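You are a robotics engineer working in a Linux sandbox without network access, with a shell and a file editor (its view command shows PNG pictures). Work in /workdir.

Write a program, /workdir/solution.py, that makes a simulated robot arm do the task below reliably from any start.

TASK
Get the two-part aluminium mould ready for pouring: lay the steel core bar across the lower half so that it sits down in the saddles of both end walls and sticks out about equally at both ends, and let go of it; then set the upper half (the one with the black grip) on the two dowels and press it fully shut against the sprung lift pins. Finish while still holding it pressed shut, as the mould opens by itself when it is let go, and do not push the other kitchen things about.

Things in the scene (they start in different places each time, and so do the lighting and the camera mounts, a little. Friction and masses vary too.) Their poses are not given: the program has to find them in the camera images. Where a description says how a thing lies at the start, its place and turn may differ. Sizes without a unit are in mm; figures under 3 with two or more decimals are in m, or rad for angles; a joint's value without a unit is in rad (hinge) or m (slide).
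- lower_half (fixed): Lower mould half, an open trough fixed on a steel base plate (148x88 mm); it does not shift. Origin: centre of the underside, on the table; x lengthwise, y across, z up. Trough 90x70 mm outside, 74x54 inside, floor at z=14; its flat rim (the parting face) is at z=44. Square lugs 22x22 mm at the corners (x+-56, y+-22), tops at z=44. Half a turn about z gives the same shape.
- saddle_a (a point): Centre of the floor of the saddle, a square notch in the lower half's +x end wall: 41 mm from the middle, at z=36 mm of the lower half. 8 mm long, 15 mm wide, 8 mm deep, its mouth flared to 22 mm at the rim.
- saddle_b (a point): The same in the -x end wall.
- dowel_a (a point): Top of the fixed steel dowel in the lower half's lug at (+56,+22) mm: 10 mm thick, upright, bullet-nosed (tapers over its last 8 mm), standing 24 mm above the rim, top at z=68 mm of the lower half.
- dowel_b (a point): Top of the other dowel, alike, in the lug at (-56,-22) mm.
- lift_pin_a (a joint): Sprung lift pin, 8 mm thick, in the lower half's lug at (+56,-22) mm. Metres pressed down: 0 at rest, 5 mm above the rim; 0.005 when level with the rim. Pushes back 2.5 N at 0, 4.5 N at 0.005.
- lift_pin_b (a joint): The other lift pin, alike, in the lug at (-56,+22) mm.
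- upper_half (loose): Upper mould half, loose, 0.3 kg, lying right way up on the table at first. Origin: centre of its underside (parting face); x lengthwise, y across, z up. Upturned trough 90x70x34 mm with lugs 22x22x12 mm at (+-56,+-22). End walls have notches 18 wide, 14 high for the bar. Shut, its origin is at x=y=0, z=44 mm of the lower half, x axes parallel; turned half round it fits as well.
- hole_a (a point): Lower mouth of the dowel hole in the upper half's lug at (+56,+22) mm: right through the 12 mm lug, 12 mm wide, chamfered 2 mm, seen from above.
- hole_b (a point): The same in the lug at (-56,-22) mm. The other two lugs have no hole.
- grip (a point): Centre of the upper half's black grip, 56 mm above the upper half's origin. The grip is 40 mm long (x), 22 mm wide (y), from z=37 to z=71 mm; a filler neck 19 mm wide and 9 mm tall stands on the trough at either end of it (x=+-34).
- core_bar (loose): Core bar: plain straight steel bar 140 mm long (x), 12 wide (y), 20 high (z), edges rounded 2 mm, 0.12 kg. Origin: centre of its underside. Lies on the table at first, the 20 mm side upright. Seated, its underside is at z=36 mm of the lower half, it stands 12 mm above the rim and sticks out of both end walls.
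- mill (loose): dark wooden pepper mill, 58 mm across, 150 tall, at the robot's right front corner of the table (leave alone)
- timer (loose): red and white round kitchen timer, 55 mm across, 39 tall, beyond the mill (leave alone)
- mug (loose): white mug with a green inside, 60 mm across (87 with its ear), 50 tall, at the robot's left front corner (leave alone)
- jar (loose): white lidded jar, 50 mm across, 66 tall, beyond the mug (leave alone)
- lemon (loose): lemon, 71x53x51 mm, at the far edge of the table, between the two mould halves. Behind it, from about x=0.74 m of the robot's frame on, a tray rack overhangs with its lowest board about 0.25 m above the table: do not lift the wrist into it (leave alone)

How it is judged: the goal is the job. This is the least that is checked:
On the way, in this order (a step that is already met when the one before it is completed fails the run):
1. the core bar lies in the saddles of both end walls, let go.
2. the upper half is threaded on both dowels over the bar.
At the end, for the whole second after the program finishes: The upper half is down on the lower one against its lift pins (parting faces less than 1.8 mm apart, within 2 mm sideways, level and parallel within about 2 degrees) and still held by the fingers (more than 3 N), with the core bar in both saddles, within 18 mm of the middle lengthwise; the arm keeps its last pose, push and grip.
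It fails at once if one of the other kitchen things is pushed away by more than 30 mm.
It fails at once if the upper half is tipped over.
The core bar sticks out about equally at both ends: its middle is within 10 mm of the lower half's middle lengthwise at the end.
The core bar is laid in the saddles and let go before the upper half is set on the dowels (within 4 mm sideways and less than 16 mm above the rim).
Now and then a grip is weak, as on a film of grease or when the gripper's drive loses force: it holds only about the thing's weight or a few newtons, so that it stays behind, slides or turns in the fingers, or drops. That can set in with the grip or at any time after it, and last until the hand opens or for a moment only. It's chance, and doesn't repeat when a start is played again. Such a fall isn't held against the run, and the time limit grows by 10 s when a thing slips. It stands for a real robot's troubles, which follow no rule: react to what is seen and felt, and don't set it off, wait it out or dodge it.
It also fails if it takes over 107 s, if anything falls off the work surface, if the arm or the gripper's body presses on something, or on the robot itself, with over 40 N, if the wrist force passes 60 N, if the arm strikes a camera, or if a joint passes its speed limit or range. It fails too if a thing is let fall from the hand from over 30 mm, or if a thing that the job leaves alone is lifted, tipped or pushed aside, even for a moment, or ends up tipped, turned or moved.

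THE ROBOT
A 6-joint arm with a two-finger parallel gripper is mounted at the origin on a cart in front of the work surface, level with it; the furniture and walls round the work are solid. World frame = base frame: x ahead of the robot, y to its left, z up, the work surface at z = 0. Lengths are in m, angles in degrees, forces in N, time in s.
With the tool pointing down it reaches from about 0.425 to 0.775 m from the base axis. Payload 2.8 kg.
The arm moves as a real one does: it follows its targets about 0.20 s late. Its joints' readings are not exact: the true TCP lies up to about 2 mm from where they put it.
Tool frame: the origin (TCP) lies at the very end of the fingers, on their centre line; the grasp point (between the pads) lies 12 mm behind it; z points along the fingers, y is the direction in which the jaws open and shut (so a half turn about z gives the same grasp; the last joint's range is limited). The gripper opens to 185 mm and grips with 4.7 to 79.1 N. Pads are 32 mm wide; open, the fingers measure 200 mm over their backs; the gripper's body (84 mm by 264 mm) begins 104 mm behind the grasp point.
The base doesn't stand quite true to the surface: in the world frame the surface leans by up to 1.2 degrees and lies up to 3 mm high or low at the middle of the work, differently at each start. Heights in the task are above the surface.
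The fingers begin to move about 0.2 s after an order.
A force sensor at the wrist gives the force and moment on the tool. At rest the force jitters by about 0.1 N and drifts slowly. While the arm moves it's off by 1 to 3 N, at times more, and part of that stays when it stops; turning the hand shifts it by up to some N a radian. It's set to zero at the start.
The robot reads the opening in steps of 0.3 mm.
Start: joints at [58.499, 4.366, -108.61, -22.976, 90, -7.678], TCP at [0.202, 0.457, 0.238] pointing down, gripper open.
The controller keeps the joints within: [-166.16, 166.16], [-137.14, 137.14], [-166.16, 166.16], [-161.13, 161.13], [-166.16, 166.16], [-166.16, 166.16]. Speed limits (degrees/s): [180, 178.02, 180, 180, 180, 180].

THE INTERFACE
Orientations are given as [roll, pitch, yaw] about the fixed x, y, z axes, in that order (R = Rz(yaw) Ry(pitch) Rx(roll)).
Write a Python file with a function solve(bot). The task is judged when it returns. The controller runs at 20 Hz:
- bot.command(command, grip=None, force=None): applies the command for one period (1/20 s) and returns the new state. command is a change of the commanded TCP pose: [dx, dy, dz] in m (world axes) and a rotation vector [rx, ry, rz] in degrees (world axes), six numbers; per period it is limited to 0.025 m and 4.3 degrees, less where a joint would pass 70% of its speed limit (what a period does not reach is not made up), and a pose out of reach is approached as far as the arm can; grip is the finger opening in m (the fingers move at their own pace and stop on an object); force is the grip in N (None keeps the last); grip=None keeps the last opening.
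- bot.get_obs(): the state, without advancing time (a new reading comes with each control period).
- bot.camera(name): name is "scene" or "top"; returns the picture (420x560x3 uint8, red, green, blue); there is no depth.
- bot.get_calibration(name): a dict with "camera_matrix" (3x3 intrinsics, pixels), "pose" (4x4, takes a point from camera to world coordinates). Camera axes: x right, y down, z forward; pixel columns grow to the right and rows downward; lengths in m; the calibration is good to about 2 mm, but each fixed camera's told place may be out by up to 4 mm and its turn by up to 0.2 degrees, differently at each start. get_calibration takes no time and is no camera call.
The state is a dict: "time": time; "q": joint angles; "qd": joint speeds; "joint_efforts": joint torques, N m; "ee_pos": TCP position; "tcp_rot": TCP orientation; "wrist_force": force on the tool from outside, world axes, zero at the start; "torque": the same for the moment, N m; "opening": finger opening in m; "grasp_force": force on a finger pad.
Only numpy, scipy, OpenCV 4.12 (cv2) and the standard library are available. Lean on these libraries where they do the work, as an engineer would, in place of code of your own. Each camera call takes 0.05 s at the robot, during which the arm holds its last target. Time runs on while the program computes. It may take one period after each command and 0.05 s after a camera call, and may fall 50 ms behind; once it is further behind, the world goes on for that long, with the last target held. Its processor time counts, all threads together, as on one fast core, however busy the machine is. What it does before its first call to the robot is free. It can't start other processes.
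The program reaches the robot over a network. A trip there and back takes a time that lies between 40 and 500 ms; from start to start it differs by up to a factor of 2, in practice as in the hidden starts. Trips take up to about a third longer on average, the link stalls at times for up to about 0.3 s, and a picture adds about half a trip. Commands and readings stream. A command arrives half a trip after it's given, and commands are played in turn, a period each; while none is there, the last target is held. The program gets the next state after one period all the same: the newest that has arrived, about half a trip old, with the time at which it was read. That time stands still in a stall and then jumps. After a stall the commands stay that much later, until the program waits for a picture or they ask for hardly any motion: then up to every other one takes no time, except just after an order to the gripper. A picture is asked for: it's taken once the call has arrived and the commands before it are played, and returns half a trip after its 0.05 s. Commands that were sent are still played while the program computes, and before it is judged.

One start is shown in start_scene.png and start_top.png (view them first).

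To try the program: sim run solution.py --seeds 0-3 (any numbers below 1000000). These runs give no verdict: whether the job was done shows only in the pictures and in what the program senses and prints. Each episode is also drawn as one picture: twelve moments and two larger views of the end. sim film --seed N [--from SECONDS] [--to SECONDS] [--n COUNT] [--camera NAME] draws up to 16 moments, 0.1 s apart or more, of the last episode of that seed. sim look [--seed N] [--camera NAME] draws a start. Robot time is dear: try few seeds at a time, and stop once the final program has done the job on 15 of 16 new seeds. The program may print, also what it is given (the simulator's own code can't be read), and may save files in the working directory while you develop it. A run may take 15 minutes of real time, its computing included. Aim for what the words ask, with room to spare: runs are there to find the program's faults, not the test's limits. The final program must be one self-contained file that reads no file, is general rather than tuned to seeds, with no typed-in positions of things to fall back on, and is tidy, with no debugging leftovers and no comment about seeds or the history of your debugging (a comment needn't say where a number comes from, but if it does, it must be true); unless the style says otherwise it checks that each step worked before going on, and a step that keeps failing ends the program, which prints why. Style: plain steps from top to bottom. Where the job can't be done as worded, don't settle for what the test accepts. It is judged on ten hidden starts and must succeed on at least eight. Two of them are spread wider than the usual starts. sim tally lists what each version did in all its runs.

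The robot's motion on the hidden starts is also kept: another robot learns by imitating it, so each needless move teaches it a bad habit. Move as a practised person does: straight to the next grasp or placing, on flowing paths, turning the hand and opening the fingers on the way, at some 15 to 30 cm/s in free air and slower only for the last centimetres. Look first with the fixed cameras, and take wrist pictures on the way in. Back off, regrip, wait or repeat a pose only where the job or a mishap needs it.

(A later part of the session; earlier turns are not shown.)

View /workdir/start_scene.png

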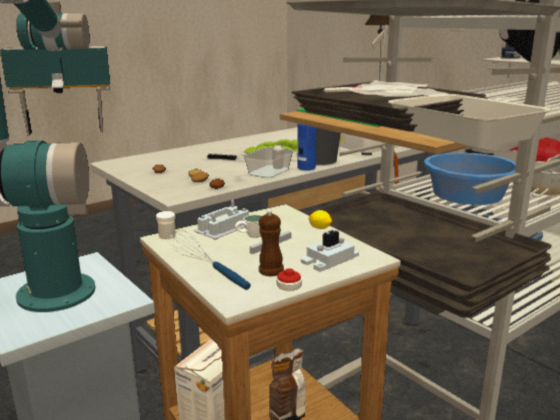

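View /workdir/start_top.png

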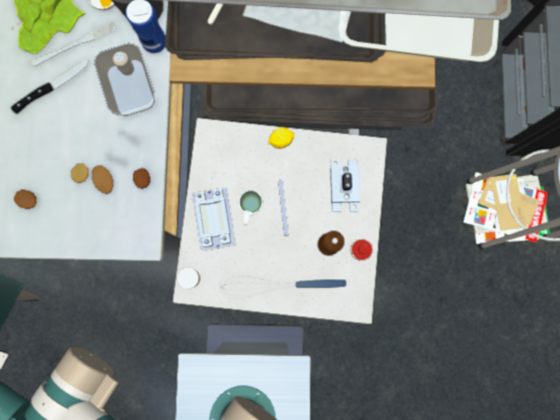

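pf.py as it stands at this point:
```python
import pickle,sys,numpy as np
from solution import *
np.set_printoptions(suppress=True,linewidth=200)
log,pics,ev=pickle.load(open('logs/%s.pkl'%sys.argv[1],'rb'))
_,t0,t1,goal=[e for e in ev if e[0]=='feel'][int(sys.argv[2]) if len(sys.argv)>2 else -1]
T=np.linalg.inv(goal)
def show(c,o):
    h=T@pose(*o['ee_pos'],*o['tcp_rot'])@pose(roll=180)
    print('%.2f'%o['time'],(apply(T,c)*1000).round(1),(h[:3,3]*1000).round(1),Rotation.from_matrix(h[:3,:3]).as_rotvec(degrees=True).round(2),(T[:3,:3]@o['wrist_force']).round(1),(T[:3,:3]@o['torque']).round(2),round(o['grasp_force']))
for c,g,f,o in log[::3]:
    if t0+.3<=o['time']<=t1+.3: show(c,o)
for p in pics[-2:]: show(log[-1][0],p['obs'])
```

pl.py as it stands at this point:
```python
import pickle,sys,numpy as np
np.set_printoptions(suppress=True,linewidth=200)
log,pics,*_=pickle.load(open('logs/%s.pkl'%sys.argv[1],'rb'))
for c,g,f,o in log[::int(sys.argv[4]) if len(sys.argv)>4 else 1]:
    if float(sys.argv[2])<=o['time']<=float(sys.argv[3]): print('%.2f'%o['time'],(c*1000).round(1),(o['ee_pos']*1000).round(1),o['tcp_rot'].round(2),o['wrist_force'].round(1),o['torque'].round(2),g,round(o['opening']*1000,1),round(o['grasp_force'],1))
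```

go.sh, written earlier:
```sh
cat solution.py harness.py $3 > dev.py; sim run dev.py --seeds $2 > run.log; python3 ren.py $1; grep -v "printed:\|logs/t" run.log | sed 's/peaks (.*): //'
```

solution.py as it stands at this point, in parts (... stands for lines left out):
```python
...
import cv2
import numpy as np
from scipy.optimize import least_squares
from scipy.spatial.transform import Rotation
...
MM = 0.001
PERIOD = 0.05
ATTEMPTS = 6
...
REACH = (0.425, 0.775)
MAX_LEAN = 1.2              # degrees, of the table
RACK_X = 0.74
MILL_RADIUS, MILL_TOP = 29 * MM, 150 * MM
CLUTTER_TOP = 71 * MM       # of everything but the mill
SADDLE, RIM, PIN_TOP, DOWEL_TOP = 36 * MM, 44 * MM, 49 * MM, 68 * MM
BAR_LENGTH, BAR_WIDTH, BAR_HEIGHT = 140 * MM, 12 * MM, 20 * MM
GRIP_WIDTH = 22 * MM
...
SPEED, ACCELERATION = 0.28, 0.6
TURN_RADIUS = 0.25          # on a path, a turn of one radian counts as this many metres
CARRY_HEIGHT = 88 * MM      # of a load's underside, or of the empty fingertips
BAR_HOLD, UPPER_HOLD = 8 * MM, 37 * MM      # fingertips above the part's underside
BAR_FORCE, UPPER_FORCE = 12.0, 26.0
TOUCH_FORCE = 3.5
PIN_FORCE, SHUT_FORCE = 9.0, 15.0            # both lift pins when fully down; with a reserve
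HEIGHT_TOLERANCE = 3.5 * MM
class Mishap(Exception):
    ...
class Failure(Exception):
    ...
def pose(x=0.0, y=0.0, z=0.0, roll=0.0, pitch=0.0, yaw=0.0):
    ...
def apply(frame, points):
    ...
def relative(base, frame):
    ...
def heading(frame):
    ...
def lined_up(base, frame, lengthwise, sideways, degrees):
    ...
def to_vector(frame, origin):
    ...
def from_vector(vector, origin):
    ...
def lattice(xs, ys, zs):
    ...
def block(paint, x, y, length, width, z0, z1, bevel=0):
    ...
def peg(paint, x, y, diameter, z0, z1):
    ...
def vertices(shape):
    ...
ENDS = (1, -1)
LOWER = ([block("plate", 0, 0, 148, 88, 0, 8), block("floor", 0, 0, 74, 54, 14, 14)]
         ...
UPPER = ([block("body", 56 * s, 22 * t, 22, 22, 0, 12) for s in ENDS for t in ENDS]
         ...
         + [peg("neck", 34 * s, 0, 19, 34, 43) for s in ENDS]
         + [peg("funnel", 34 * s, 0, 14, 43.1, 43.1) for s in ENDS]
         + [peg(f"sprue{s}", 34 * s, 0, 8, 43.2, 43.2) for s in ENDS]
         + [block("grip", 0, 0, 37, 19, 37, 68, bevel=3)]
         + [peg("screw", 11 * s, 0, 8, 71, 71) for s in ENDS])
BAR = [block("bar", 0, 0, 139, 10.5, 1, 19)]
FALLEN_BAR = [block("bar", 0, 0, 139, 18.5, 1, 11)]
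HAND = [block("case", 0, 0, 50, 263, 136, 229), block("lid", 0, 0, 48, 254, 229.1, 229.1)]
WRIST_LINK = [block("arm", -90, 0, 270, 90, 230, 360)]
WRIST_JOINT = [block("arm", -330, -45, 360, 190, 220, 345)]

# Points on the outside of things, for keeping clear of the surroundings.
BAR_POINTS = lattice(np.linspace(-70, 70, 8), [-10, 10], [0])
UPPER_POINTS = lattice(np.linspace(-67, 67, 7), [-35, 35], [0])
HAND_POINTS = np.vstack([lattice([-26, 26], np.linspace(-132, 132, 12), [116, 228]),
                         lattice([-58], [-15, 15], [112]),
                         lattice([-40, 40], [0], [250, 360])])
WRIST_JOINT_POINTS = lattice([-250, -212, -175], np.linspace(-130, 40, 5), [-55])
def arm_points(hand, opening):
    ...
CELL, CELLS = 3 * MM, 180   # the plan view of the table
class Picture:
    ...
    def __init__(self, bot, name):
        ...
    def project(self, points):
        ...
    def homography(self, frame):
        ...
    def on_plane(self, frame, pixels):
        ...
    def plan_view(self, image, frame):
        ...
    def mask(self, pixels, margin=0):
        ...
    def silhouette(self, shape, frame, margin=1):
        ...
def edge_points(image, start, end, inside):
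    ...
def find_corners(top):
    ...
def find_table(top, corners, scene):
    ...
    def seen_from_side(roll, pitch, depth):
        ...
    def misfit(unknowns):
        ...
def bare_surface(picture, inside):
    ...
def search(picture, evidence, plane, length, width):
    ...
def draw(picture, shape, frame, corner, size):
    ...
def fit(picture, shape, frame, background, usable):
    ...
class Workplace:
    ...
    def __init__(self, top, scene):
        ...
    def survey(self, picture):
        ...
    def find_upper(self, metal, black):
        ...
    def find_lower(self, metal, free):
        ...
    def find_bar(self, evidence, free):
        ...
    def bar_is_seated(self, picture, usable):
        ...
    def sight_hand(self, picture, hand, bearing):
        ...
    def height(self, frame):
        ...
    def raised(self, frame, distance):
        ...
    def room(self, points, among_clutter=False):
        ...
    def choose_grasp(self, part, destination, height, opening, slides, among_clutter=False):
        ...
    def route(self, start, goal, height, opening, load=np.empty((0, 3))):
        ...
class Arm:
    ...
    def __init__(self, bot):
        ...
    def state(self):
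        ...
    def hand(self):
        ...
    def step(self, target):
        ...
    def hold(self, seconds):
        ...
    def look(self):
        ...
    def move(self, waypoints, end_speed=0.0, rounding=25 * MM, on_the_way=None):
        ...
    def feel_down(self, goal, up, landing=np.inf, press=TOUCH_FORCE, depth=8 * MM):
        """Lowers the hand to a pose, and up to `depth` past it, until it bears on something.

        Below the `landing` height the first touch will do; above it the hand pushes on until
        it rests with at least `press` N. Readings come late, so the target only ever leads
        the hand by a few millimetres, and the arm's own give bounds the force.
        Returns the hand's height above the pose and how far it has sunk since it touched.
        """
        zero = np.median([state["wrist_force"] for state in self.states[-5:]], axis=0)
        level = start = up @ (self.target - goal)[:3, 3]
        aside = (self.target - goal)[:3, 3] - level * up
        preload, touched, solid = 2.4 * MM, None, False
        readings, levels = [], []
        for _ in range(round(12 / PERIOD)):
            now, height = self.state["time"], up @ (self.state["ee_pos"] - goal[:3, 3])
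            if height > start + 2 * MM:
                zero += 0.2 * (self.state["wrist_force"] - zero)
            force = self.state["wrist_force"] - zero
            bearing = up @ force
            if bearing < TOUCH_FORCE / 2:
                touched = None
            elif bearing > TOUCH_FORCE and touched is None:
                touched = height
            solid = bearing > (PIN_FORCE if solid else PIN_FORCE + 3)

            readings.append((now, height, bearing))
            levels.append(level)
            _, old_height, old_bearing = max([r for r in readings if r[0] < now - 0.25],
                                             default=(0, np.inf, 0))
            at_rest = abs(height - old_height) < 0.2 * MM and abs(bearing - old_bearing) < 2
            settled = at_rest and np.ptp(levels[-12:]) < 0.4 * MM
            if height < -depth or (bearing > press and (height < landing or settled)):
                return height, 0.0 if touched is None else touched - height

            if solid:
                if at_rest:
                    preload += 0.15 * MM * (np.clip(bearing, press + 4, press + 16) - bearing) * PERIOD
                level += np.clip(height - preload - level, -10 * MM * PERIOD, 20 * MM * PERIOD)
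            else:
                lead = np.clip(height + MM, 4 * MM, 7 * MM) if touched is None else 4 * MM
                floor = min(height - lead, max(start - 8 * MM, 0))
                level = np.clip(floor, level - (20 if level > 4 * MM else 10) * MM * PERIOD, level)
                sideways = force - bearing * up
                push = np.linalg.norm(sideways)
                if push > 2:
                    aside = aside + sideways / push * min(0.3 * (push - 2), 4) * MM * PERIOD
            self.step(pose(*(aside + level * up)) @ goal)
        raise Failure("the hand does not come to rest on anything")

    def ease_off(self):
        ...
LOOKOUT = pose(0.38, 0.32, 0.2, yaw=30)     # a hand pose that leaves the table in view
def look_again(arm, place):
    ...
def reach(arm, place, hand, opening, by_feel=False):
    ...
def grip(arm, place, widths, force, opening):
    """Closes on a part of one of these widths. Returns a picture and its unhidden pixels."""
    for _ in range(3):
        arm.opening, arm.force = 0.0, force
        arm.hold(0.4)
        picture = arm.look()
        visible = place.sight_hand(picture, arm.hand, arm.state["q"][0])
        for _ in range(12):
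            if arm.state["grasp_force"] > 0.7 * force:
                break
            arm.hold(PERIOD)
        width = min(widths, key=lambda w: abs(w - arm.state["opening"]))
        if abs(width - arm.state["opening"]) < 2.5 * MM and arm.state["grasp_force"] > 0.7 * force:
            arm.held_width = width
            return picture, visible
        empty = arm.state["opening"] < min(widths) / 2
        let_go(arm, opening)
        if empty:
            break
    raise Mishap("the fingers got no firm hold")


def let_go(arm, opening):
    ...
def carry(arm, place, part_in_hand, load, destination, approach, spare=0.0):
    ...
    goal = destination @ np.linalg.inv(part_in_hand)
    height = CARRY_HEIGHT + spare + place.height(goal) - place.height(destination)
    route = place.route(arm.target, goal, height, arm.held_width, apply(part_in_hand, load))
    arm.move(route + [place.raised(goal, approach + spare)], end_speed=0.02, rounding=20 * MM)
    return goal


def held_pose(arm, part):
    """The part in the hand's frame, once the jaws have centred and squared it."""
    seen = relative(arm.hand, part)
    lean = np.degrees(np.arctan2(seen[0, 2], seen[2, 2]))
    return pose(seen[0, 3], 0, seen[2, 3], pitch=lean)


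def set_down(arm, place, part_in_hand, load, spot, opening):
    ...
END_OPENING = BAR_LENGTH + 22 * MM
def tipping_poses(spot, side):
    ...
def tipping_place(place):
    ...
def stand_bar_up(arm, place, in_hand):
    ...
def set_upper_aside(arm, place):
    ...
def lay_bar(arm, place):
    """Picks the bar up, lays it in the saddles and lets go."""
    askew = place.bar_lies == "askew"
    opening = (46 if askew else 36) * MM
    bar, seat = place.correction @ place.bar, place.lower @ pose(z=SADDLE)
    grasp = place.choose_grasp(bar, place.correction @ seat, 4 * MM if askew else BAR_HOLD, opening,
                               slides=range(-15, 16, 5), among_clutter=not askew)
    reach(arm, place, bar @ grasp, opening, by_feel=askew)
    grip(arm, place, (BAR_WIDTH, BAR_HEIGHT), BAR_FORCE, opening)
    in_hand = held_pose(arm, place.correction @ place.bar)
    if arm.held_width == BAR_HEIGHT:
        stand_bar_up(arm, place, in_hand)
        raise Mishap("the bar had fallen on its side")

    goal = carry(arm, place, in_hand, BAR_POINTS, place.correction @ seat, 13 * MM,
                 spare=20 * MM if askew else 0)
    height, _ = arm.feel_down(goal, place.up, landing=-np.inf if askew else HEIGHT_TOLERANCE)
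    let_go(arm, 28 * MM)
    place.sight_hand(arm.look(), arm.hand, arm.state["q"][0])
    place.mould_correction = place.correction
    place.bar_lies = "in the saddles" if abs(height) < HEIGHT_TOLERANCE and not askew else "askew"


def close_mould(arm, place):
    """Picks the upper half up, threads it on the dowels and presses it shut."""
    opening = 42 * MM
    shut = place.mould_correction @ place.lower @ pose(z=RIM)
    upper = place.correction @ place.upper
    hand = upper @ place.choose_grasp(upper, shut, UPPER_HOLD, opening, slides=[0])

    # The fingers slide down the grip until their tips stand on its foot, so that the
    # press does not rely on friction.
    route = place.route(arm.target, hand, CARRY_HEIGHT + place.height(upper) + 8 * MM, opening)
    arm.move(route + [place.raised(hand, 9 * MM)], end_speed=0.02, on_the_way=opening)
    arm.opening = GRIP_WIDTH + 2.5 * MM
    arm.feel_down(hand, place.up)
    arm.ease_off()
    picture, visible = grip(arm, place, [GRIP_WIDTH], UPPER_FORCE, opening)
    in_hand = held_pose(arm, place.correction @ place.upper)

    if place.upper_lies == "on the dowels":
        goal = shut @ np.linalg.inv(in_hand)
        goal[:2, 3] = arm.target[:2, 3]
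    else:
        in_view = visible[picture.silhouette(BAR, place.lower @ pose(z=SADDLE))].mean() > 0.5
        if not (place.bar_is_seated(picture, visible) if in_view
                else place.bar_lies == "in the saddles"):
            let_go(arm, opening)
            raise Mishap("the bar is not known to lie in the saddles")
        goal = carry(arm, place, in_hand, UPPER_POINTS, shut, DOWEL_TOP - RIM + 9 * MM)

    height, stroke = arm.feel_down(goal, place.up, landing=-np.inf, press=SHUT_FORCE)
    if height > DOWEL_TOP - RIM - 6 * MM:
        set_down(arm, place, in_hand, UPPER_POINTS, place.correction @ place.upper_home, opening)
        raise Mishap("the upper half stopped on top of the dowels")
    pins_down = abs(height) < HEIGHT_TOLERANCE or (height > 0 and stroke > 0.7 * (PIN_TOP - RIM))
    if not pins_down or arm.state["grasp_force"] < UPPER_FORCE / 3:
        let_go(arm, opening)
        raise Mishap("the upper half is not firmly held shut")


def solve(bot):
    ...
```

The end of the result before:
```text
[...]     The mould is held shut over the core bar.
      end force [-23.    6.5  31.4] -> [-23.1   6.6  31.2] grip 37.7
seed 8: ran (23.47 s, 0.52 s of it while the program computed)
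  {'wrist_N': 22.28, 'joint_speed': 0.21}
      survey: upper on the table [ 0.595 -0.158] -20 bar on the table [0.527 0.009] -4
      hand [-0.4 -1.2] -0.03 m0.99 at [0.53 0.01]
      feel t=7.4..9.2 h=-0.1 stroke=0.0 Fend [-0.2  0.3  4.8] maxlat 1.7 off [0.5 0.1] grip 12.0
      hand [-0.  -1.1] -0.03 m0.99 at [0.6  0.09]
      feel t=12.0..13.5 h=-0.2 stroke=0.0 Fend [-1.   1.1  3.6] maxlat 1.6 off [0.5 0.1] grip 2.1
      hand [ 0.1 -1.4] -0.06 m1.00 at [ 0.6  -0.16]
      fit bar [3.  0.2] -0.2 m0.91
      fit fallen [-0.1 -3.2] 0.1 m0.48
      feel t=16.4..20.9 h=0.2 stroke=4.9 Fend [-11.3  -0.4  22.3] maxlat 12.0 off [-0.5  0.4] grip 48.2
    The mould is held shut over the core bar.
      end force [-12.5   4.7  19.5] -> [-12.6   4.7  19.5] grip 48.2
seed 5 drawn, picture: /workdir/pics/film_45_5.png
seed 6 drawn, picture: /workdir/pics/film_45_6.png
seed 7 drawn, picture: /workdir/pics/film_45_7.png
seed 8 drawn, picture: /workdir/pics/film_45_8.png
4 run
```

```bash
cd /workdir; python3 pf.py c007; python3 pf.py c008;  python3 pf.py c008 1; python3 pl.py c005 4.8 7.5 2; python3 pl.py c005 13 16 3
```

View /workdir/pics/film_45_7.png

```text
15.62 [ 0.2 -0.  26. ] [ 1.6  2.1 38.3] [-0.06 -0.28  0.17] [-0.1 -2.9 -3. ] [-0.15  0.03 -0.02] 35
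15.77 [ 0.2 -0.  25. ] [ 0.8  1.2 33.3] [-0.03 -0.18  0.08] [ 0.1 -2.4 -3. ] [-0.1   0.03 -0.03] 35
15.92 [ 0.2 -0.  23.6] [ 0.6  0.9 29.5] [-0.02 -0.14  0.05] [ 0.  -2.3 -3.1] [-0.11  0.02 -0.02] 35
16.07 [ 0.2 -0.  20.6] [ 0.3  0.7 26.5] [-0.01 -0.08  0.03] [-0.3 -2.5 -3.1] [-0.1   0.03 -0.02] 35
16.23 [ 0.1 -0.  19. ] [ 0.6  0.5 25.8] [-0.02 -0.15  0.02] [-0.2 -2.4 -3. ] [-0.1   0.01 -0.03] 35
16.38 [ 0.1 -0.  17.5] [ 0.5  0.5 23.5] [-0.02 -0.14  0.01] [-0.2 -2.4 -2.8] [-0.11  0.02 -0.03] 35
16.52 [ 0.1 -0.  14.5] [ 0.2  0.5 20.7] [-0.01 -0.07  0.01] [ 0.1 -2.2 -3.1] [-0.11  0.03 -0.03] 35
16.67 [ 0.1 -0.  12.8] [ 0.3  0.4 19.6] [-0.02 -0.11  0.01] [-0.  -2.2 -2.9] [-0.11  0.01 -0.04] 35
16.82 [ 0.1 -0.  11.3] [ 0.3  0.4 17.3] [-0.02 -0.12  0.01] [-0.6 -2.2 -2.7] [-0.1   0.23 -0.03] 35
16.97 [ 0.1 -0.   8.4] [ 0.1  0.3 14.7] [-0.01 -0.07  0.01] [-0.7 -2.3 -3.1] [-0.1   0.19 -0.04] 35
17.12 [ 0.  -0.   6.6] [ 0.1  0.3 13.1] [-0.01 -0.08  0.01] [-1.8 -2.1 -2.6] [-0.06  0.53 -0.07] 35
17.27 [0.  0.  4.7] [ 0.1  0.3 10.9] [-0.01 -0.08  0.02] [-2.  -2.2 -2.7] [-0.02  0.64 -0.1 ] 35
17.43 [0.  0.  2.9] [0.  0.2 8.5] [-0.01 -0.07  0.01] [-2.3 -2.1 -2.6] [ 0.    0.67 -0.1 ] 35
17.57 [-0.   0.   1.4] [0.  0.2 6.7] [-0.01 -0.08  0.01] [-3.  -1.6 -2.3] [ 0.1   0.9  -0.14] 35
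17.73 [-0.1  0.  -0.1] [0.1 0.2 4.9] [-0.01 -0.1  -0.03] [-7.  -0.9  2.9] [ 0.28  2.01 -0.21] 35
17.88 [-0.3  0.1 -0.1] [0.1 0.2 3.5] [-0.01 -0.12 -0.03] [-7.9 -0.9  4.1] [ 0.29  2.28 -0.22] 36
18.02 [-0.6  0.2 -1.4] [0.1 0.1 2.1] [-0.01 -0.13 -0.03] [-8.2 -0.4  5.9] [ 0.43  2.43 -0.23] 36
18.18 [-0.9  0.2 -2.5] [0.1 0.1 1.3] [-0.01 -0.15 -0.03] [-8.5 -0.6  6.2] [ 0.34  2.45 -0.23] 36
18.32 [-1.2  0.3 -2.9] [0.  0.1 0.7] [-0.01 -0.18 -0.03] [-8.4 -0.5  6.8] [ 0.38  2.42 -0.25] 36
18.46 [-1.4  0.4 -2.5] [0.2 0.1 0.3] [-0.02 -0.27 -0.05] [-18.9   2.1  22. ] [ 0.73  5.12 -0.28] 37
18.62 [-1.4  0.4 -2.1] [0.3 0.2 0.3] [-0.04 -0.38 -0.05] [-22.8   3.4  29. ] [ 1.    6.17 -0.29] 37
18.77 [-1.4  0.4 -2.1] [0.3 0.2 0.3] [-0.04 -0.44 -0.05] [-23.3   3.5  31.5] [ 1.05  6.26 -0.29] 38
18.93 [-1.4  0.4 -2.1] [0.3 0.2 0.3] [-0.04 -0.44 -0.05] [-23.3   3.5  31.7] [ 1.05  6.28 -0.29] 38
19.07 [-1.4  0.4 -2. ] [0.3 0.2 0.3] [-0.04 -0.44 -0.05] [-23.4   3.4  31.6] [ 1.04  6.27 -0.29] 38
19.43 [-1.4  0.4 -2. ] [0.3 0.2 0.3] [-0.04 -0.44 -0.05] [-23.3   3.4  31.4] [ 1.04  6.28 -0.29] 38
19.77 [-1.4  0.4 -2. ] [0.3 0.2 0.3] [-0.04 -0.44 -0.05] [-23.4   3.5  31.4] [ 1.04  6.27 -0.3 ] 38
16.80 [ 0.2  0.  26. ] [-0.2 -6.3 40.9] [-0.09  0.03 -0.3 ] [-2.4  5.6 -2. ] [ 0.1   0.02 -0.03] 48
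16.94 [ 0.2  0.  25. ] [ 1.5 -1.8 36.3] [-0.07 -0.15 -0.08] [-1.9  5.  -3. ] [ 0.03  0.01 -0.05] 48
17.10 [ 0.2  0.  25. ] [ 2.1 -0.9 32.5] [-0.05 -0.24 -0.07] [-2.   4.8 -2.1] [-0.   -0.   -0.04] 48
17.24 [ 0.2  0.  23.1] [ 1.1 -0.7 28.6] [-0.06 -0.13 -0.05] [-2.1  4.3 -2.4] [-0.01 -0.01 -0.05] 48
17.40 [ 0.2 -0.  20.1] [ 0.5 -0.3 26. ] [-0.03 -0.05 -0.02] [-1.9  4.8 -2.9] [-0.01  0.01 -0.05] 48
17.53 [ 0.2 -0.  18.7] [ 0.5 -0.1 25.7] [-0.02 -0.08 -0.01] [-2.1  4.5 -2.8] [-0.01  0.01 -0.05] 48
17.60 [ 0.2 -0.  18.6] [ 0.6  0.  25.6] [-0.01 -0.1  -0.01] [-2.2  4.4 -2.6] [ 0.    0.01 -0.04] 48
17.82 [ 0.1 -0.  16.6] [ 0.3  0.1 22.3] [-0.01 -0.07 -0.  ] [-2.   4.7 -2.9] [-0.    0.   -0.04] 48
18.00 [ 0.1 -0.  13.6] [ 0.   0.1 19.5] [-0.02 -0.01  0.  ] [-2.   4.5 -2.8] [-0.02 -0.   -0.05] 48
18.15 [ 0.1 -0.  12.2] [ 0.2  0.1 19.1] [-0.   -0.04 -0.  ] [-2.6  4.7 -2.4] [ 0.02  0.18 -0.02] 48
18.30 [ 0.1 -0.  11.8] [ 0.1  0.2 18.1] [ 0.02 -0.05  0.  ] [-4.7  4.9 -1.1] [0.13 0.8  0.03] 48
18.45 [ 0.  -0.   9.2] [-0.3  0.3 15.1] [0.02 0.02 0.01] [-5.6  4.8 -1.8] [0.13 1.03 0.06] 48
18.60 [-0.1 -0.   6.4] [-0.4  0.4 12.7] [0.01 0.05 0.02] [-6.   4.8 -1.9] [0.09 1.17 0.07] 48
18.74 [-0.2 -0.   5.2] [-0.4  0.4 12. ] [0.01 0.03 0.02] [-8.1  4.6 -1.4] [0.02 1.69 0.1 ] 48
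18.90 [-0.4 -0.   4.4] [-0.4  0.4 10.5] [0.02 0.02 0.02] [-8.2  4.6 -1.3] [0.03 1.74 0.1 ] 48
19.05 [-0.6 -0.1  2.5] [-0.5  0.4  7.8] [0.02 0.02 0.02] [-7.7  4.6 -1.5] [0.05 1.54 0.12] 48
19.19 [-0.8 -0.1  1. ] [-0.6  0.4  6. ] [0.02 0.02 0.02] [-7.   4.8 -1.7] [0.06 1.35 0.06] 48
19.35 [-0.9 -0.1 -0.5] [-0.5  0.4  5.1] [ 0.02 -0.02  0.02] [-10.8   3.9   4. ] [-0.12  2.5   0.13] 48
19.49 [-1.3 -0.1 -0.5] [-0.5  0.4  4.1] [ 0.03 -0.07  0.02] [-11.4   4.3   4.6] [-0.14  2.6   0.16] 48
19.62 [-1.6 -0.2 -0.9] [-0.6  0.4  2.9] [ 0.03 -0.09  0.02] [-11.8   4.2   5.7] [-0.16  2.69  0.14] 48
19.80 [-2.  -0.2 -2.1] [-0.6  0.4  1.4] [ 0.03 -0.12  0.02] [-11.5   3.9   6.6] [-0.17  2.69  0.15] 48
19.95 [-2.3 -0.2 -3. ] [-0.6  0.4  1. ] [ 0.04 -0.16  0.02] [-11.2   3.8   6.9] [-0.16  2.57  0.15] 48
20.09 [-2.6 -0.3 -3.1] [-0.7  0.4  0.9] [ 0.04 -0.2   0.02] [-10.4   4.    6.9] [-0.12  2.34  0.14] 48
20.25 [-2.9 -0.3 -3.3] [-0.7  0.4  0.4] [ 0.05 -0.25  0.02] [-9.4  4.   7.1] [-0.09  2.13  0.13] 48
20.40 [-3.  -0.3 -2.2] [-0.5  0.4  0.2] [ 0.06 -0.35  0.02] [-13.3   3.3  15.9] [-0.28  3.62  0.01] 49
20.55 [-3.  -0.3 -2.2] [-0.5  0.4  0.2] [ 0.07 -0.42  0.02] [-13.4   3.4  17.6] [-0.27  3.66 -0.01] 48
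20.70 [-3.  -0.3 -2.2] [-0.5  0.4  0.2] [ 0.08 -0.46  0.02] [-13.4   3.4  19.1] [-0.29  3.7  -0.02] 48
20.85 [-3.  -0.3 -2.2] [-0.5  0.4  0.2] [ 0.08 -0.47  0.02] [-12.7   3.6  19.7] [-0.27  3.56 -0.03] 48
21.48 [-3.  -0.3 -2.2] [-0.5  0.4  0.2] [ 0.08 -0.47  0.02] [-12.8   3.6  19.5] [-0.27  3.55 -0.01] 48
22.02 [-3.  -0.3 -2.2] [-0.5  0.4  0.2] [ 0.08 -0.47  0.01] [-12.9   3.6  19.6] [-0.27  3.55 -0.03] 48
12.37 [-0.  0.  3.] [ 1.8  1.4 25.1] [ 0.04 -0.18  0.04] [-2.9  4.7 -0.3] [-0.03 -0.02 -0.04] 0
12.52 [-0.   0.   1.5] [ 0.6  0.8 12.8] [ 0.04 -0.03  0.02] [-3.1  4.9 -0.4] [ 0.01 -0.01 -0.04] 0
12.66 [-0.  0.  1.] [0.7 0.5 8.3] [ 0.01 -0.11  0.02] [-3.2  4.8  0.2] [ 0.   -0.03 -0.04] 0
12.82 [-0.  0.  0.] [0.5 0.3 5.1] [-0.   -0.11  0.01] [-2.9  4.9  0.2] [-0.02 -0.01 -0.05] 0
12.97 [-0.  0. -1.] [0.3 0.2 3. ] [-0.   -0.09  0.  ] [-2.7  4.9 -0. ] [-0.01 -0.02 -0.03] 0
13.12 [-0.   0.  -1.9] [0.1 0.2 1.8] [-0.01 -0.06  0.  ] [-3.  5.  0.] [-0.01 -0.02 -0.03] 0
13.27 [-0.   0.  -2.6] [0.2 0.1 1.1] [-0.01 -0.08  0.  ] [-2.9  5.  -0. ] [-0.01 -0.03 -0.04] 0
13.42 [-0.   0.  -3.7] [ 0.1  0.1 -0.1] [-0.01 -0.07 -0.  ] [-3.9  4.7  2.8] [ 0.02  0.22 -0.03] 1
13.57 [-0.  -0.  -1.2] [ 0.7  0.1 -0.3] [-0.01 -0.17 -0.  ] [-4.7  4.8  6.4] [ 0.09  0.44 -0.02] 3
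13.72 [-0.  -0.  -1.2] [ 1.3  0.1 -0.3] [-0.01 -0.29 -0.  ] [-5.6  5.  10.1] [ 0.13  0.62 -0.04] 5
21.48 [-83.7 232.   41.5] [-81.5 233.3  43.9] [ 0.2  -0.93 15.  ] [-13.4   0.1  19.4] [-1.18  3.36 -0.02] 48
22.02 [-83.7 232.   41.5] [-81.5 233.3  43.9] [ 0.2  -0.94 14.99] [-13.5   0.1  19.5] [-1.17  3.36 -0.03] 48
4.90 [542.9 -54.6   8.5] [544.  -55.7  40.7] [-179.28   -0.47    4.01] [ 2.   0.2 -1. ] [-0.08 -0.14 -0.05] 0.036000000000000004 35.9 0.0
4.97 [542.9 -54.6   8.5] [543.4 -55.6  29.3] [-179.24   -0.34    3.98] [ 1.4 -0.1 -1.5] [-0.07 -0.13 -0.05] 0.0 35.9 0.0
5.10 [542.9 -54.6   8.5] [543.1 -55.5  17.6] [-179.21   -0.27    3.92] [ 2.3  0.1 -0.7] [-0.1  -0.13 -0.06] 0.0 35.9 0.0
5.20 [542.9 -54.6   8.5] [543.4 -55.3  13.4] [-179.18   -0.31    3.87] [ 2.2 -0.6 -0.3] [-0.07 -0.13 -0.05] 0.0 35.9 0.0
5.30 [542.9 -54.6   8.5] [543.6 -55.3  11.8] [-179.16   -0.34    3.84] [ 2.4 -0.7 -0.4] [-0.08 -0.14 -0.05] 0.0 35.9 0.0
5.90 [542.9 -54.7  11.5] [543.3 -55.    9.6] [-179.1    -0.27    3.79] [ 2.4 -1.2  0.9] [-0.16 -0.19 -0.05] 0.0 11.9 12.0
6.00 [542.9 -54.8  20.3] [543.3 -55.    9.4] [-179.1    -0.26    3.79] [ 2.4 -1.2  1.1] [-0.15 -0.18 -0.05] 0.0 11.9 12.0
6.10 [542.9 -55.1  35.1] [543.3 -55.    9.4] [-179.1    -0.25    3.79] [ 2.3 -0.9  1.1] [-0.16 -0.19 -0.06] 0.0 11.9 12.0
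6.20 [542.9 -55.4  55.7] [543.3 -54.8   9.4] [-179.1    -0.25    3.81] [ 2.  -1.2  1. ] [-0.17 -0.12 -0.07] 0.0 11.9 12.0
6.30 [542.8 -55.7  75.8] [542.6 -54.3   9.4] [-179.05   -0.11    3.84] [ 2.2 -0.7 -1.5] [-0.1  -0.19 -0.05] 0.0 11.9 12.0
6.38 [543.5 -58.3  89.6] [540.6 -53.8  12.2] [-178.95    0.22    3.85] [ 2.1 -0.3 -2.4] [-0.09 -0.14 -0.06] 0.0 11.9 12.0
6.49 [545.8 -66.7  96.6] [539.1 -53.4  22.1] [-178.91    0.34    3.85] [ 2.3 -0.7 -1.3] [-0.04 -0.15 -0.07] 0.0 5.6 0.0
6.59 [545.8 -66.8  99.5] [539.1 -53.4  36.7] [-178.91    0.37    3.85] [ 2.  -0.1 -0.9] [-0.08 -0.15 -0.06] 0.0 0.6 0.0
6.69 [545.8 -66.9 108.3] [540.2 -53.7  55.7] [-178.95    0.22    3.85] [1.9 0.1 0.6] [-0.08 -0.15 -0.06] 0.0 0.6 0.0
6.80 [544.  -63.  117.3] [541.7 -54.1  74.9] [-179.02    0.      3.84] [ 1.8 -0.2  0.6] [-0.02 -0.14 -0.05] 0.0 0.6 0.0
6.90 [538.8 -51.  123.4] [543.3 -57.4  87.2] [-179.06   -0.11    3.63] [ 2.4 -0.6  0.1] [-0.1  -0.15 -0.05] 0.0 0.6 0.0
6.99 [531.  -32.8 127.4] [544.  -60.5  93.5] [-179.04   -0.06    3.44] [ 2.4 -0.4 -0.2] [-0.11 -0.15 -0.06] 0.0 0.6 0.0
7.10 [521.2  -9.7 132.2] [543.9 -62.9 100.2] [-178.99    0.09    3.3 ] [ 2.  -1.1 -0.7] [-0.12 -0.16 -0.06] 0.0 0.6 0.0
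7.18 [510.8  14.4 137.1] [544.2 -63.3 107.8] [-179.02   -0.02    3.29] [ 1.9 -0.5  0.1] [-0.09 -0.18 -0.06] 0.0 0.6 0.0
7.29 [500.5  38.6 142.1] [543.1 -59.7 118.2] [-179.12   -0.31    3.62] [ 2.2 -2.2 -0.2] [-0.2  -0.12 -0.06] 0.0 0.6 0.0
7.40 [490.1  62.8 147.1] [539.8 -46.4 127.1] [-179.23   -0.67    4.55] [ 3.3 -3.2  1.3] [-0.19 -0.21 -0.05] 0.0 0.6 0.0
7.49 [479.8  86.9 152. ] [531.4 -28.2 130.5] [-179.17   -0.49    5.77] [ 3.3 -0.9 -0.2] [-0.11 -0.13 -0.06] 0.0 0.6 0.0
13.45 [540.  -52.9   8.6] [540.5 -52.8   9.5] [-179.12   -0.25    4.11] [ 2.3 -0.9  0.3] [-0.14 -0.15 -0.04] 0.0 11.9 3.8
13.61 [540.  -52.9   8.6] [540.5 -52.9   9.5] [-179.12   -0.25    4.1 ] [ 2.3 -1.   0.2] [-0.15 -0.16 -0.05] 0.0 11.9 3.8
13.75 [540.  -52.9   8.6] [540.5 -52.7   9.5] [-179.09   -0.26    4.11] [ 2.1 -1.   0.2] [-0.14 -0.12 -0.06] 0.0 11.9 3.8
13.90 [540.  -52.9   8.6] [540.2 -52.7   9.3] [-179.09   -0.23    4.1 ] [ 2.4 -0.8  0.2] [-0.13 -0.18 -0.06] 0.0 11.9 3.8
14.06 [540.  -52.9   8.6] [540.2 -52.6   9.3] [-179.08   -0.22    4.11] [ 2.5 -1.   0.4] [-0.12 -0.19 -0.05] 0.036000000000000004 11.9 3.8
14.19 [540.  -52.9   8.6] [540.2 -52.6   9.3] [-179.08   -0.22    4.1 ] [ 2.3 -1.   0.3] [-0.13 -0.18 -0.06] 0.036000000000000004 11.9 3.8
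14.36 [540.  -52.9   8.6] [540.2 -52.7   9.3] [-179.08   -0.22    4.1 ] [ 2.4 -1.   0.6] [-0.11 -0.19 -0.06] 0.0 11.9 3.8
14.49 [540.  -52.9   8.6] [540.1 -52.6   9.3] [-179.08   -0.22    4.11] [ 2.2 -0.8  0.2] [-0.08 -0.14 -0.05] 0.0 23.7 0.0
14.66 [540.  -52.9   8.6] [540.1 -52.6   9.3] [-179.08   -0.22    4.1 ] [ 2.1 -0.8  0.2] [-0.09 -0.13 -0.04] 0.0 35.6 0.0
15.26 [540.  -53.   15.3] [540.1 -52.7   9.3] [-179.08   -0.22    4.1 ] [ 2.  -0.9  0.1] [-0.09 -0.13 -0.05] 0.0 11.9 12.0
15.43 [540.  -53.3  35.3] [540.1 -52.6   9.3] [-179.08   -0.22    4.11] [ 2.2 -0.8  0.2] [-0.09 -0.13 -0.06] 0.0 11.9 12.0
15.58 [540.  -53.8  66.8] [540.2 -52.7   9.3] [-179.08   -0.22    4.1 ] [ 2.  -0.9  0.2] [-0.09 -0.13 -0.05] 0.0 11.9 12.0
15.73 [540.7 -56.9  89.6] [539.7 -52.5   9.2] [-179.05   -0.13    4.11] [ 3.3 -1.   1.7] [-0.11 -0.42 -0.05] 0.0 11.9 12.0
15.87 [545.2 -72.4  96.9] [536.4 -51.8  14.5] [-178.9     0.39    4.14] [ 2.6 -1.5 -2.4] [-0.09 -0.18 -0.06] 0.0 11.9 12.0
```

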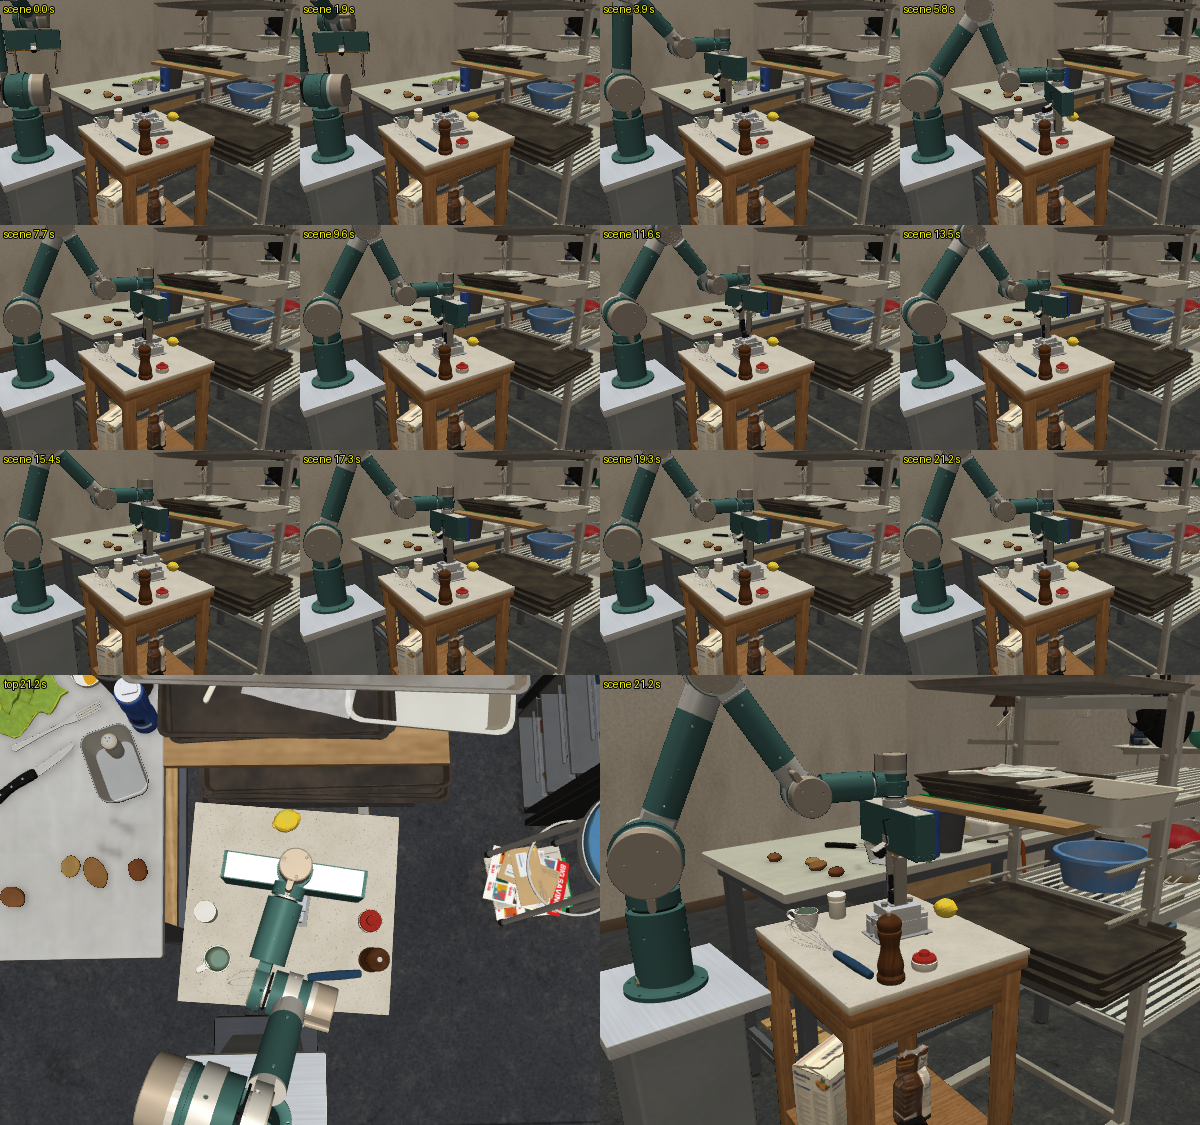

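```bash
cd /workdir; python3 - <<'E'
exec(open('ed.py').read())
rep('block("case", 0, 0, 50, 263, 136, 229)','block("case", 0, 0, 50, 262, 140, 229)')
rep("preload, touched, solid = 2.4 * MM","preload, touched, solid = 2.2 * MM")
between("                lead = np.clip(height + MM","                sideways =",'''                if touched is None:
                    lead = np.clip(height + MM, 4 * MM, 8.5 * MM)
                    floor = min(height - lead, max(start - 10 * MM, 0))
                else:
                    floor = min(height - 4 * MM, max(touched - 7 * MM, level - MM))
                top_speed = np.interp(level, [2 * MM, 8 * MM], [10 * MM, 18 * MM])
                speed = np.clip((level - floor) / 0.1, 0 if touched is None else -top_speed, top_speed)
                level -= speed * PERIOD
''')
rep("floor = min(height - 4 * MM, max(touched - 7 * MM, level - MM))","floor = min(height - 4 * MM, max(touched - 7 * MM, level))")
rep('''        for _ in range(12):
            if arm.state["grasp_force"] > 0.7 * force:
                break
            arm.hold(PERIOD)
''','''        if arm.state["grasp_force"] < 0.7 * force:
            arm.hold(0.2)
''')
rep("def held_pose(arm, part):","def held_pose(hand, part):")
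rep("seen = relative(arm.hand, part)","seen = relative(hand, part)")
rep("held_pose(arm, place.correction @ place.bar)","held_pose(arm.hand, place.correction @ place.bar)")
rep("held_pose(arm, place.correction @ place.upper)","held_pose(touching, place.correction @ place.upper)")
rep('''    arm.feel_down(hand, place.up)
''','''    arm.feel_down(hand, place.up)
    touching = arm.hand
''')
rep("< UPPER_FORCE / 3:","< 0.85 * UPPER_FORCE:")
save()
E
cat > inj.py <<'E'

_carry=carry; _I={'n':0,'at':None}
def carry(arm,place,pih,load,*a,**k):
    if load is WHAT and _I['n']==0: _I['n']=1; _I['at']=len(arm.bot.log)+WHEN
    return _carry(arm,place,pih,load,*a,**k)
def INJECT(s,grip,force):
    if _I['at'] is not None and 0<=len(s.log)-_I['at']<8: return (.016 if WHAT is BAR_POINTS else .026),force
    return grip,force
E
(cat inj.py; echo "WHAT=BAR_POINTS; WHEN=12") > i1.py; sh go.sh d 0-3 i1.py
```

```text
seed 0: ran (16.62 s, 1.26 s of it while the program computed)
  {'wrist_N': 6.31, 'joint_speed': 0.24}
      survey: upper on the table [ 0.587 -0.191] 9 bar on the table [ 0.539 -0.097] 5
      hand [3. 1.] -0.16 m0.99 at [ 0.54 -0.1 ]
    Looking again: the part slipped out of the fingers.
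      fit upper [ 2.5 -2.1] -1.2 m0.98
      fit bar [-0.8 -4.9] 0.1 m-7.08
      fit bar [-0.7  0. ] 1.0 m0.52
      fit fallen [-0.6  2. ] 0.9 m0.69
      survey: upper on the table [ 0.587 -0.191] 9 bar on the table [ 0.538 -0.1  ] 6
      hand [3.1 1. ] -0.15 m0.99 at [ 0.54 -0.1 ]
    Stopping: the bar lies on its side and there is no room to tip it up.
      end force [ 3.8 -3.3  0. ] -> [ 4.3 -3.5  1.2] grip 12.0
seed 1: stopped at 25.30 s: the force at the wrist passed 60 N (25.3 s, 0.94 s of it while the program computed)
  {'wrist_N': 60.92, 'joint_speed': 0.44}
      survey: upper on the table [0.607 0.091] 4 bar on the table [ 0.537 -0.075] -10
      hand [-2.5  5.1] -0.11 m0.99 at [ 0.54 -0.08]
    Looking again: the part slipped out of the fingers.
      fit upper [2.8 0.1] -1.2 m0.98
      fit bar [2.8 5.5] -1.7 m-371.86
      fit bar [-2.2  2.9] -0.3 m0.76
      fit fallen [-1.1  1.1] -0.4 m0.96
      survey: upper on the table [0.607 0.091] 4 bar on the table [ 0.532 -0.058] -10
      hand [-2.5  5. ] -0.10 m0.99 at [ 0.54 -0.06]
      feel t=16.0..20.1 h=-0.2 stroke=0.2 Fend [-3.5  0.2 19.1] maxlat 3.6 off [2.8 0.4] grip 12.0
      feel t=23.1..25.0 h=4.8 stroke=0.0 Fend [-6.  -0.2  8.8] maxlat 6.0 off [ 3.6 -0.5] grip 4.8
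seed 2: ran (28.19 s, 0.87 s of it while the program computed)
  {'wrist_N': 28.97, 'joint_speed': 0.33}
      survey: upper on the table [ 0.612 -0.185] 2 bar on the table [ 0.52  -0.072] 11
      hand [3.4 1.8] -0.06 m0.99 at [ 0.52 -0.07]
    Looking again: the part slipped out of the fingers.
      fit upper [0.7 0.1] 1.5 m0.98
      fit bar [ 3.4 -8.4] 2.3 m-95.77
      fit bar [-1.3 -1.5] 1.0 m0.83
      fit fallen [-1.  -0.2] 0.8 m0.75
      survey: upper on the table [ 0.612 -0.185] 2 bar on the table [ 0.518 -0.07 ] 11
      hand [3.4 1.7] -0.07 m0.99 at [ 0.51 -0.07]
      feel t=14.2..15.7 h=-0.7 stroke=0.0 Fend [-0.8 -0.2  2.4] maxlat 1.3 off [0.4 0.2] grip 12.0
      hand [3.7 2. ] -0.06 m0.99 at [0.56 0.06]
      feel t=18.3..19.8 h=-0.5 stroke=0.0 Fend [-2.2  1.2  4.6] maxlat 2.5 off [ 0.5 -0.1] grip 2.0
      hand [3.5 1.5] -0.13 m0.99 at [ 0.61 -0.19]
      fit bar [2.1 1. ] -0.0 m0.95
      fit fallen [ 0.3 -3.3] -0.3 m0.50
      feel t=22.6..26.1 h=-1.0 stroke=4.8 Fend [-12.1  -0.5  29.1] maxlat 12.6 off [1.8 0.5] grip 46.8
    The mould is held shut over the core bar.
      end force [-13.4  -0.9  26.5] -> [-13.5  -0.9  26.6] grip 46.8
seed 3: ran (48.8 s, 2.64 s of it while the program computed)
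  {'wrist_N': 8.35, 'joint_speed': 0.33}
      survey: upper on the table [0.651 0.023] -1 bar on the table [ 0.46  -0.016] 12
      hand [ 0.1 -2.2] 0.00 m0.99 at [ 0.46 -0.02]
    Looking again: the part slipped out of the fingers.
      fit upper [4.  0.8] -0.6 m0.97
      fit bar [1.1 2.1] -0.4 m-317.21
      fit bar [0.4 0.5] -1.8 m0.62
      fit fallen [ 0.6 -0.9] -1.2 m0.90
      survey: upper on the table [0.651 0.023] -1 bar on the table [ 0.456 -0.014] 9
      hand [ 0.1 -2.3] 0.04 m0.98 at [ 0.46 -0.01]
    Looking again: the fingers got no firm hold.
      fit upper [4.  0.8] -0.6 m0.97
      fit bar [1.1 2. ] -0.4 m-315.91
      fit bar [-2.4 -0.2] -1.1 m0.64
      fit fallen [-1.4 -1.6] -0.9 m0.92
      survey: upper on the table [0.651 0.023] -1 bar on the table [ 0.457 -0.015] 9
      hand [ 0.1 -2.2] -0.00 m0.98 at [ 0.46 -0.01]
    Looking again: the fingers got no firm hold.
      fit upper [4.  0.8] -0.6 m0.97
      fit bar [1. 2.] -0.4 m-322.89
      fit bar [-1.8  1.7] -1.3 m0.64
      fit fallen [-1.   0.5] -0.8 m0.90
      survey: upper on the table [0.651 0.023] -1 bar on the table [ 0.457 -0.016] 9
      hand [ 0.1 -2.3] 0.00 m0.98 at [ 0.46 -0.01]
    Looking again: the fingers got no firm hold.
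      fit upper [4.  0.8] -0.6 m0.97
      fit bar [1.1 2. ] -0.4 m-319.80
      fit bar [-1.1  0.5] -1.2 m0.64
      fit fallen [-0.5 -0.8] -0.6 m0.91
      survey: upper on the table [0.651 0.023] -1 bar on the table [ 0.458 -0.017] 9
      hand [ 0.2 -2.3] -0.00 m0.98 at [ 0.46 -0.02]
    Looking again: the fingers got no firm hold.
      fit upper [4.  0.8] -0.6 m0.97
      fit bar [1.  2.1] -0.3 m-314.53
      fit bar [-0.   1.7] -0.9 m0.65
      fit fallen [0.4 0.6] -0.4 m0.91
      survey: upper on the table [0.651 0.023] -1 bar on the table [ 0.459 -0.019] 10
      hand [ 0.2 -2.2] -0.01 m0.98 at [ 0.46 -0.02]
    Looking again: the fingers got no firm hold.
      fit upper [4.  0.8] -0.6 m0.97
      fit bar [1.1 2.1] -0.4 m-317.98
      fit bar [0.5 0.7] -0.7 m0.66
      fit fallen [ 0.9 -0.6] -0.2 m0.91
      survey: upper on the table [0.651 0.023] -1 bar on the table [ 0.459 -0.02 ] 10
    Stopping: still not done after 6 attempts.
      end force [ 0.2 -0.5  0.8] -> [ 0.5 -0.7 -0. ] grip 0.0
seed 0 drawn, picture: /workdir/pics/film_49_0.png
seed 1 drawn, picture: /workdir/pics/film_49_1.png
seed 2 drawn, picture: /workdir/pics/film_49_2.png
seed 3 drawn, picture: /workdir/pics/film_49_3.png
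4 run
```

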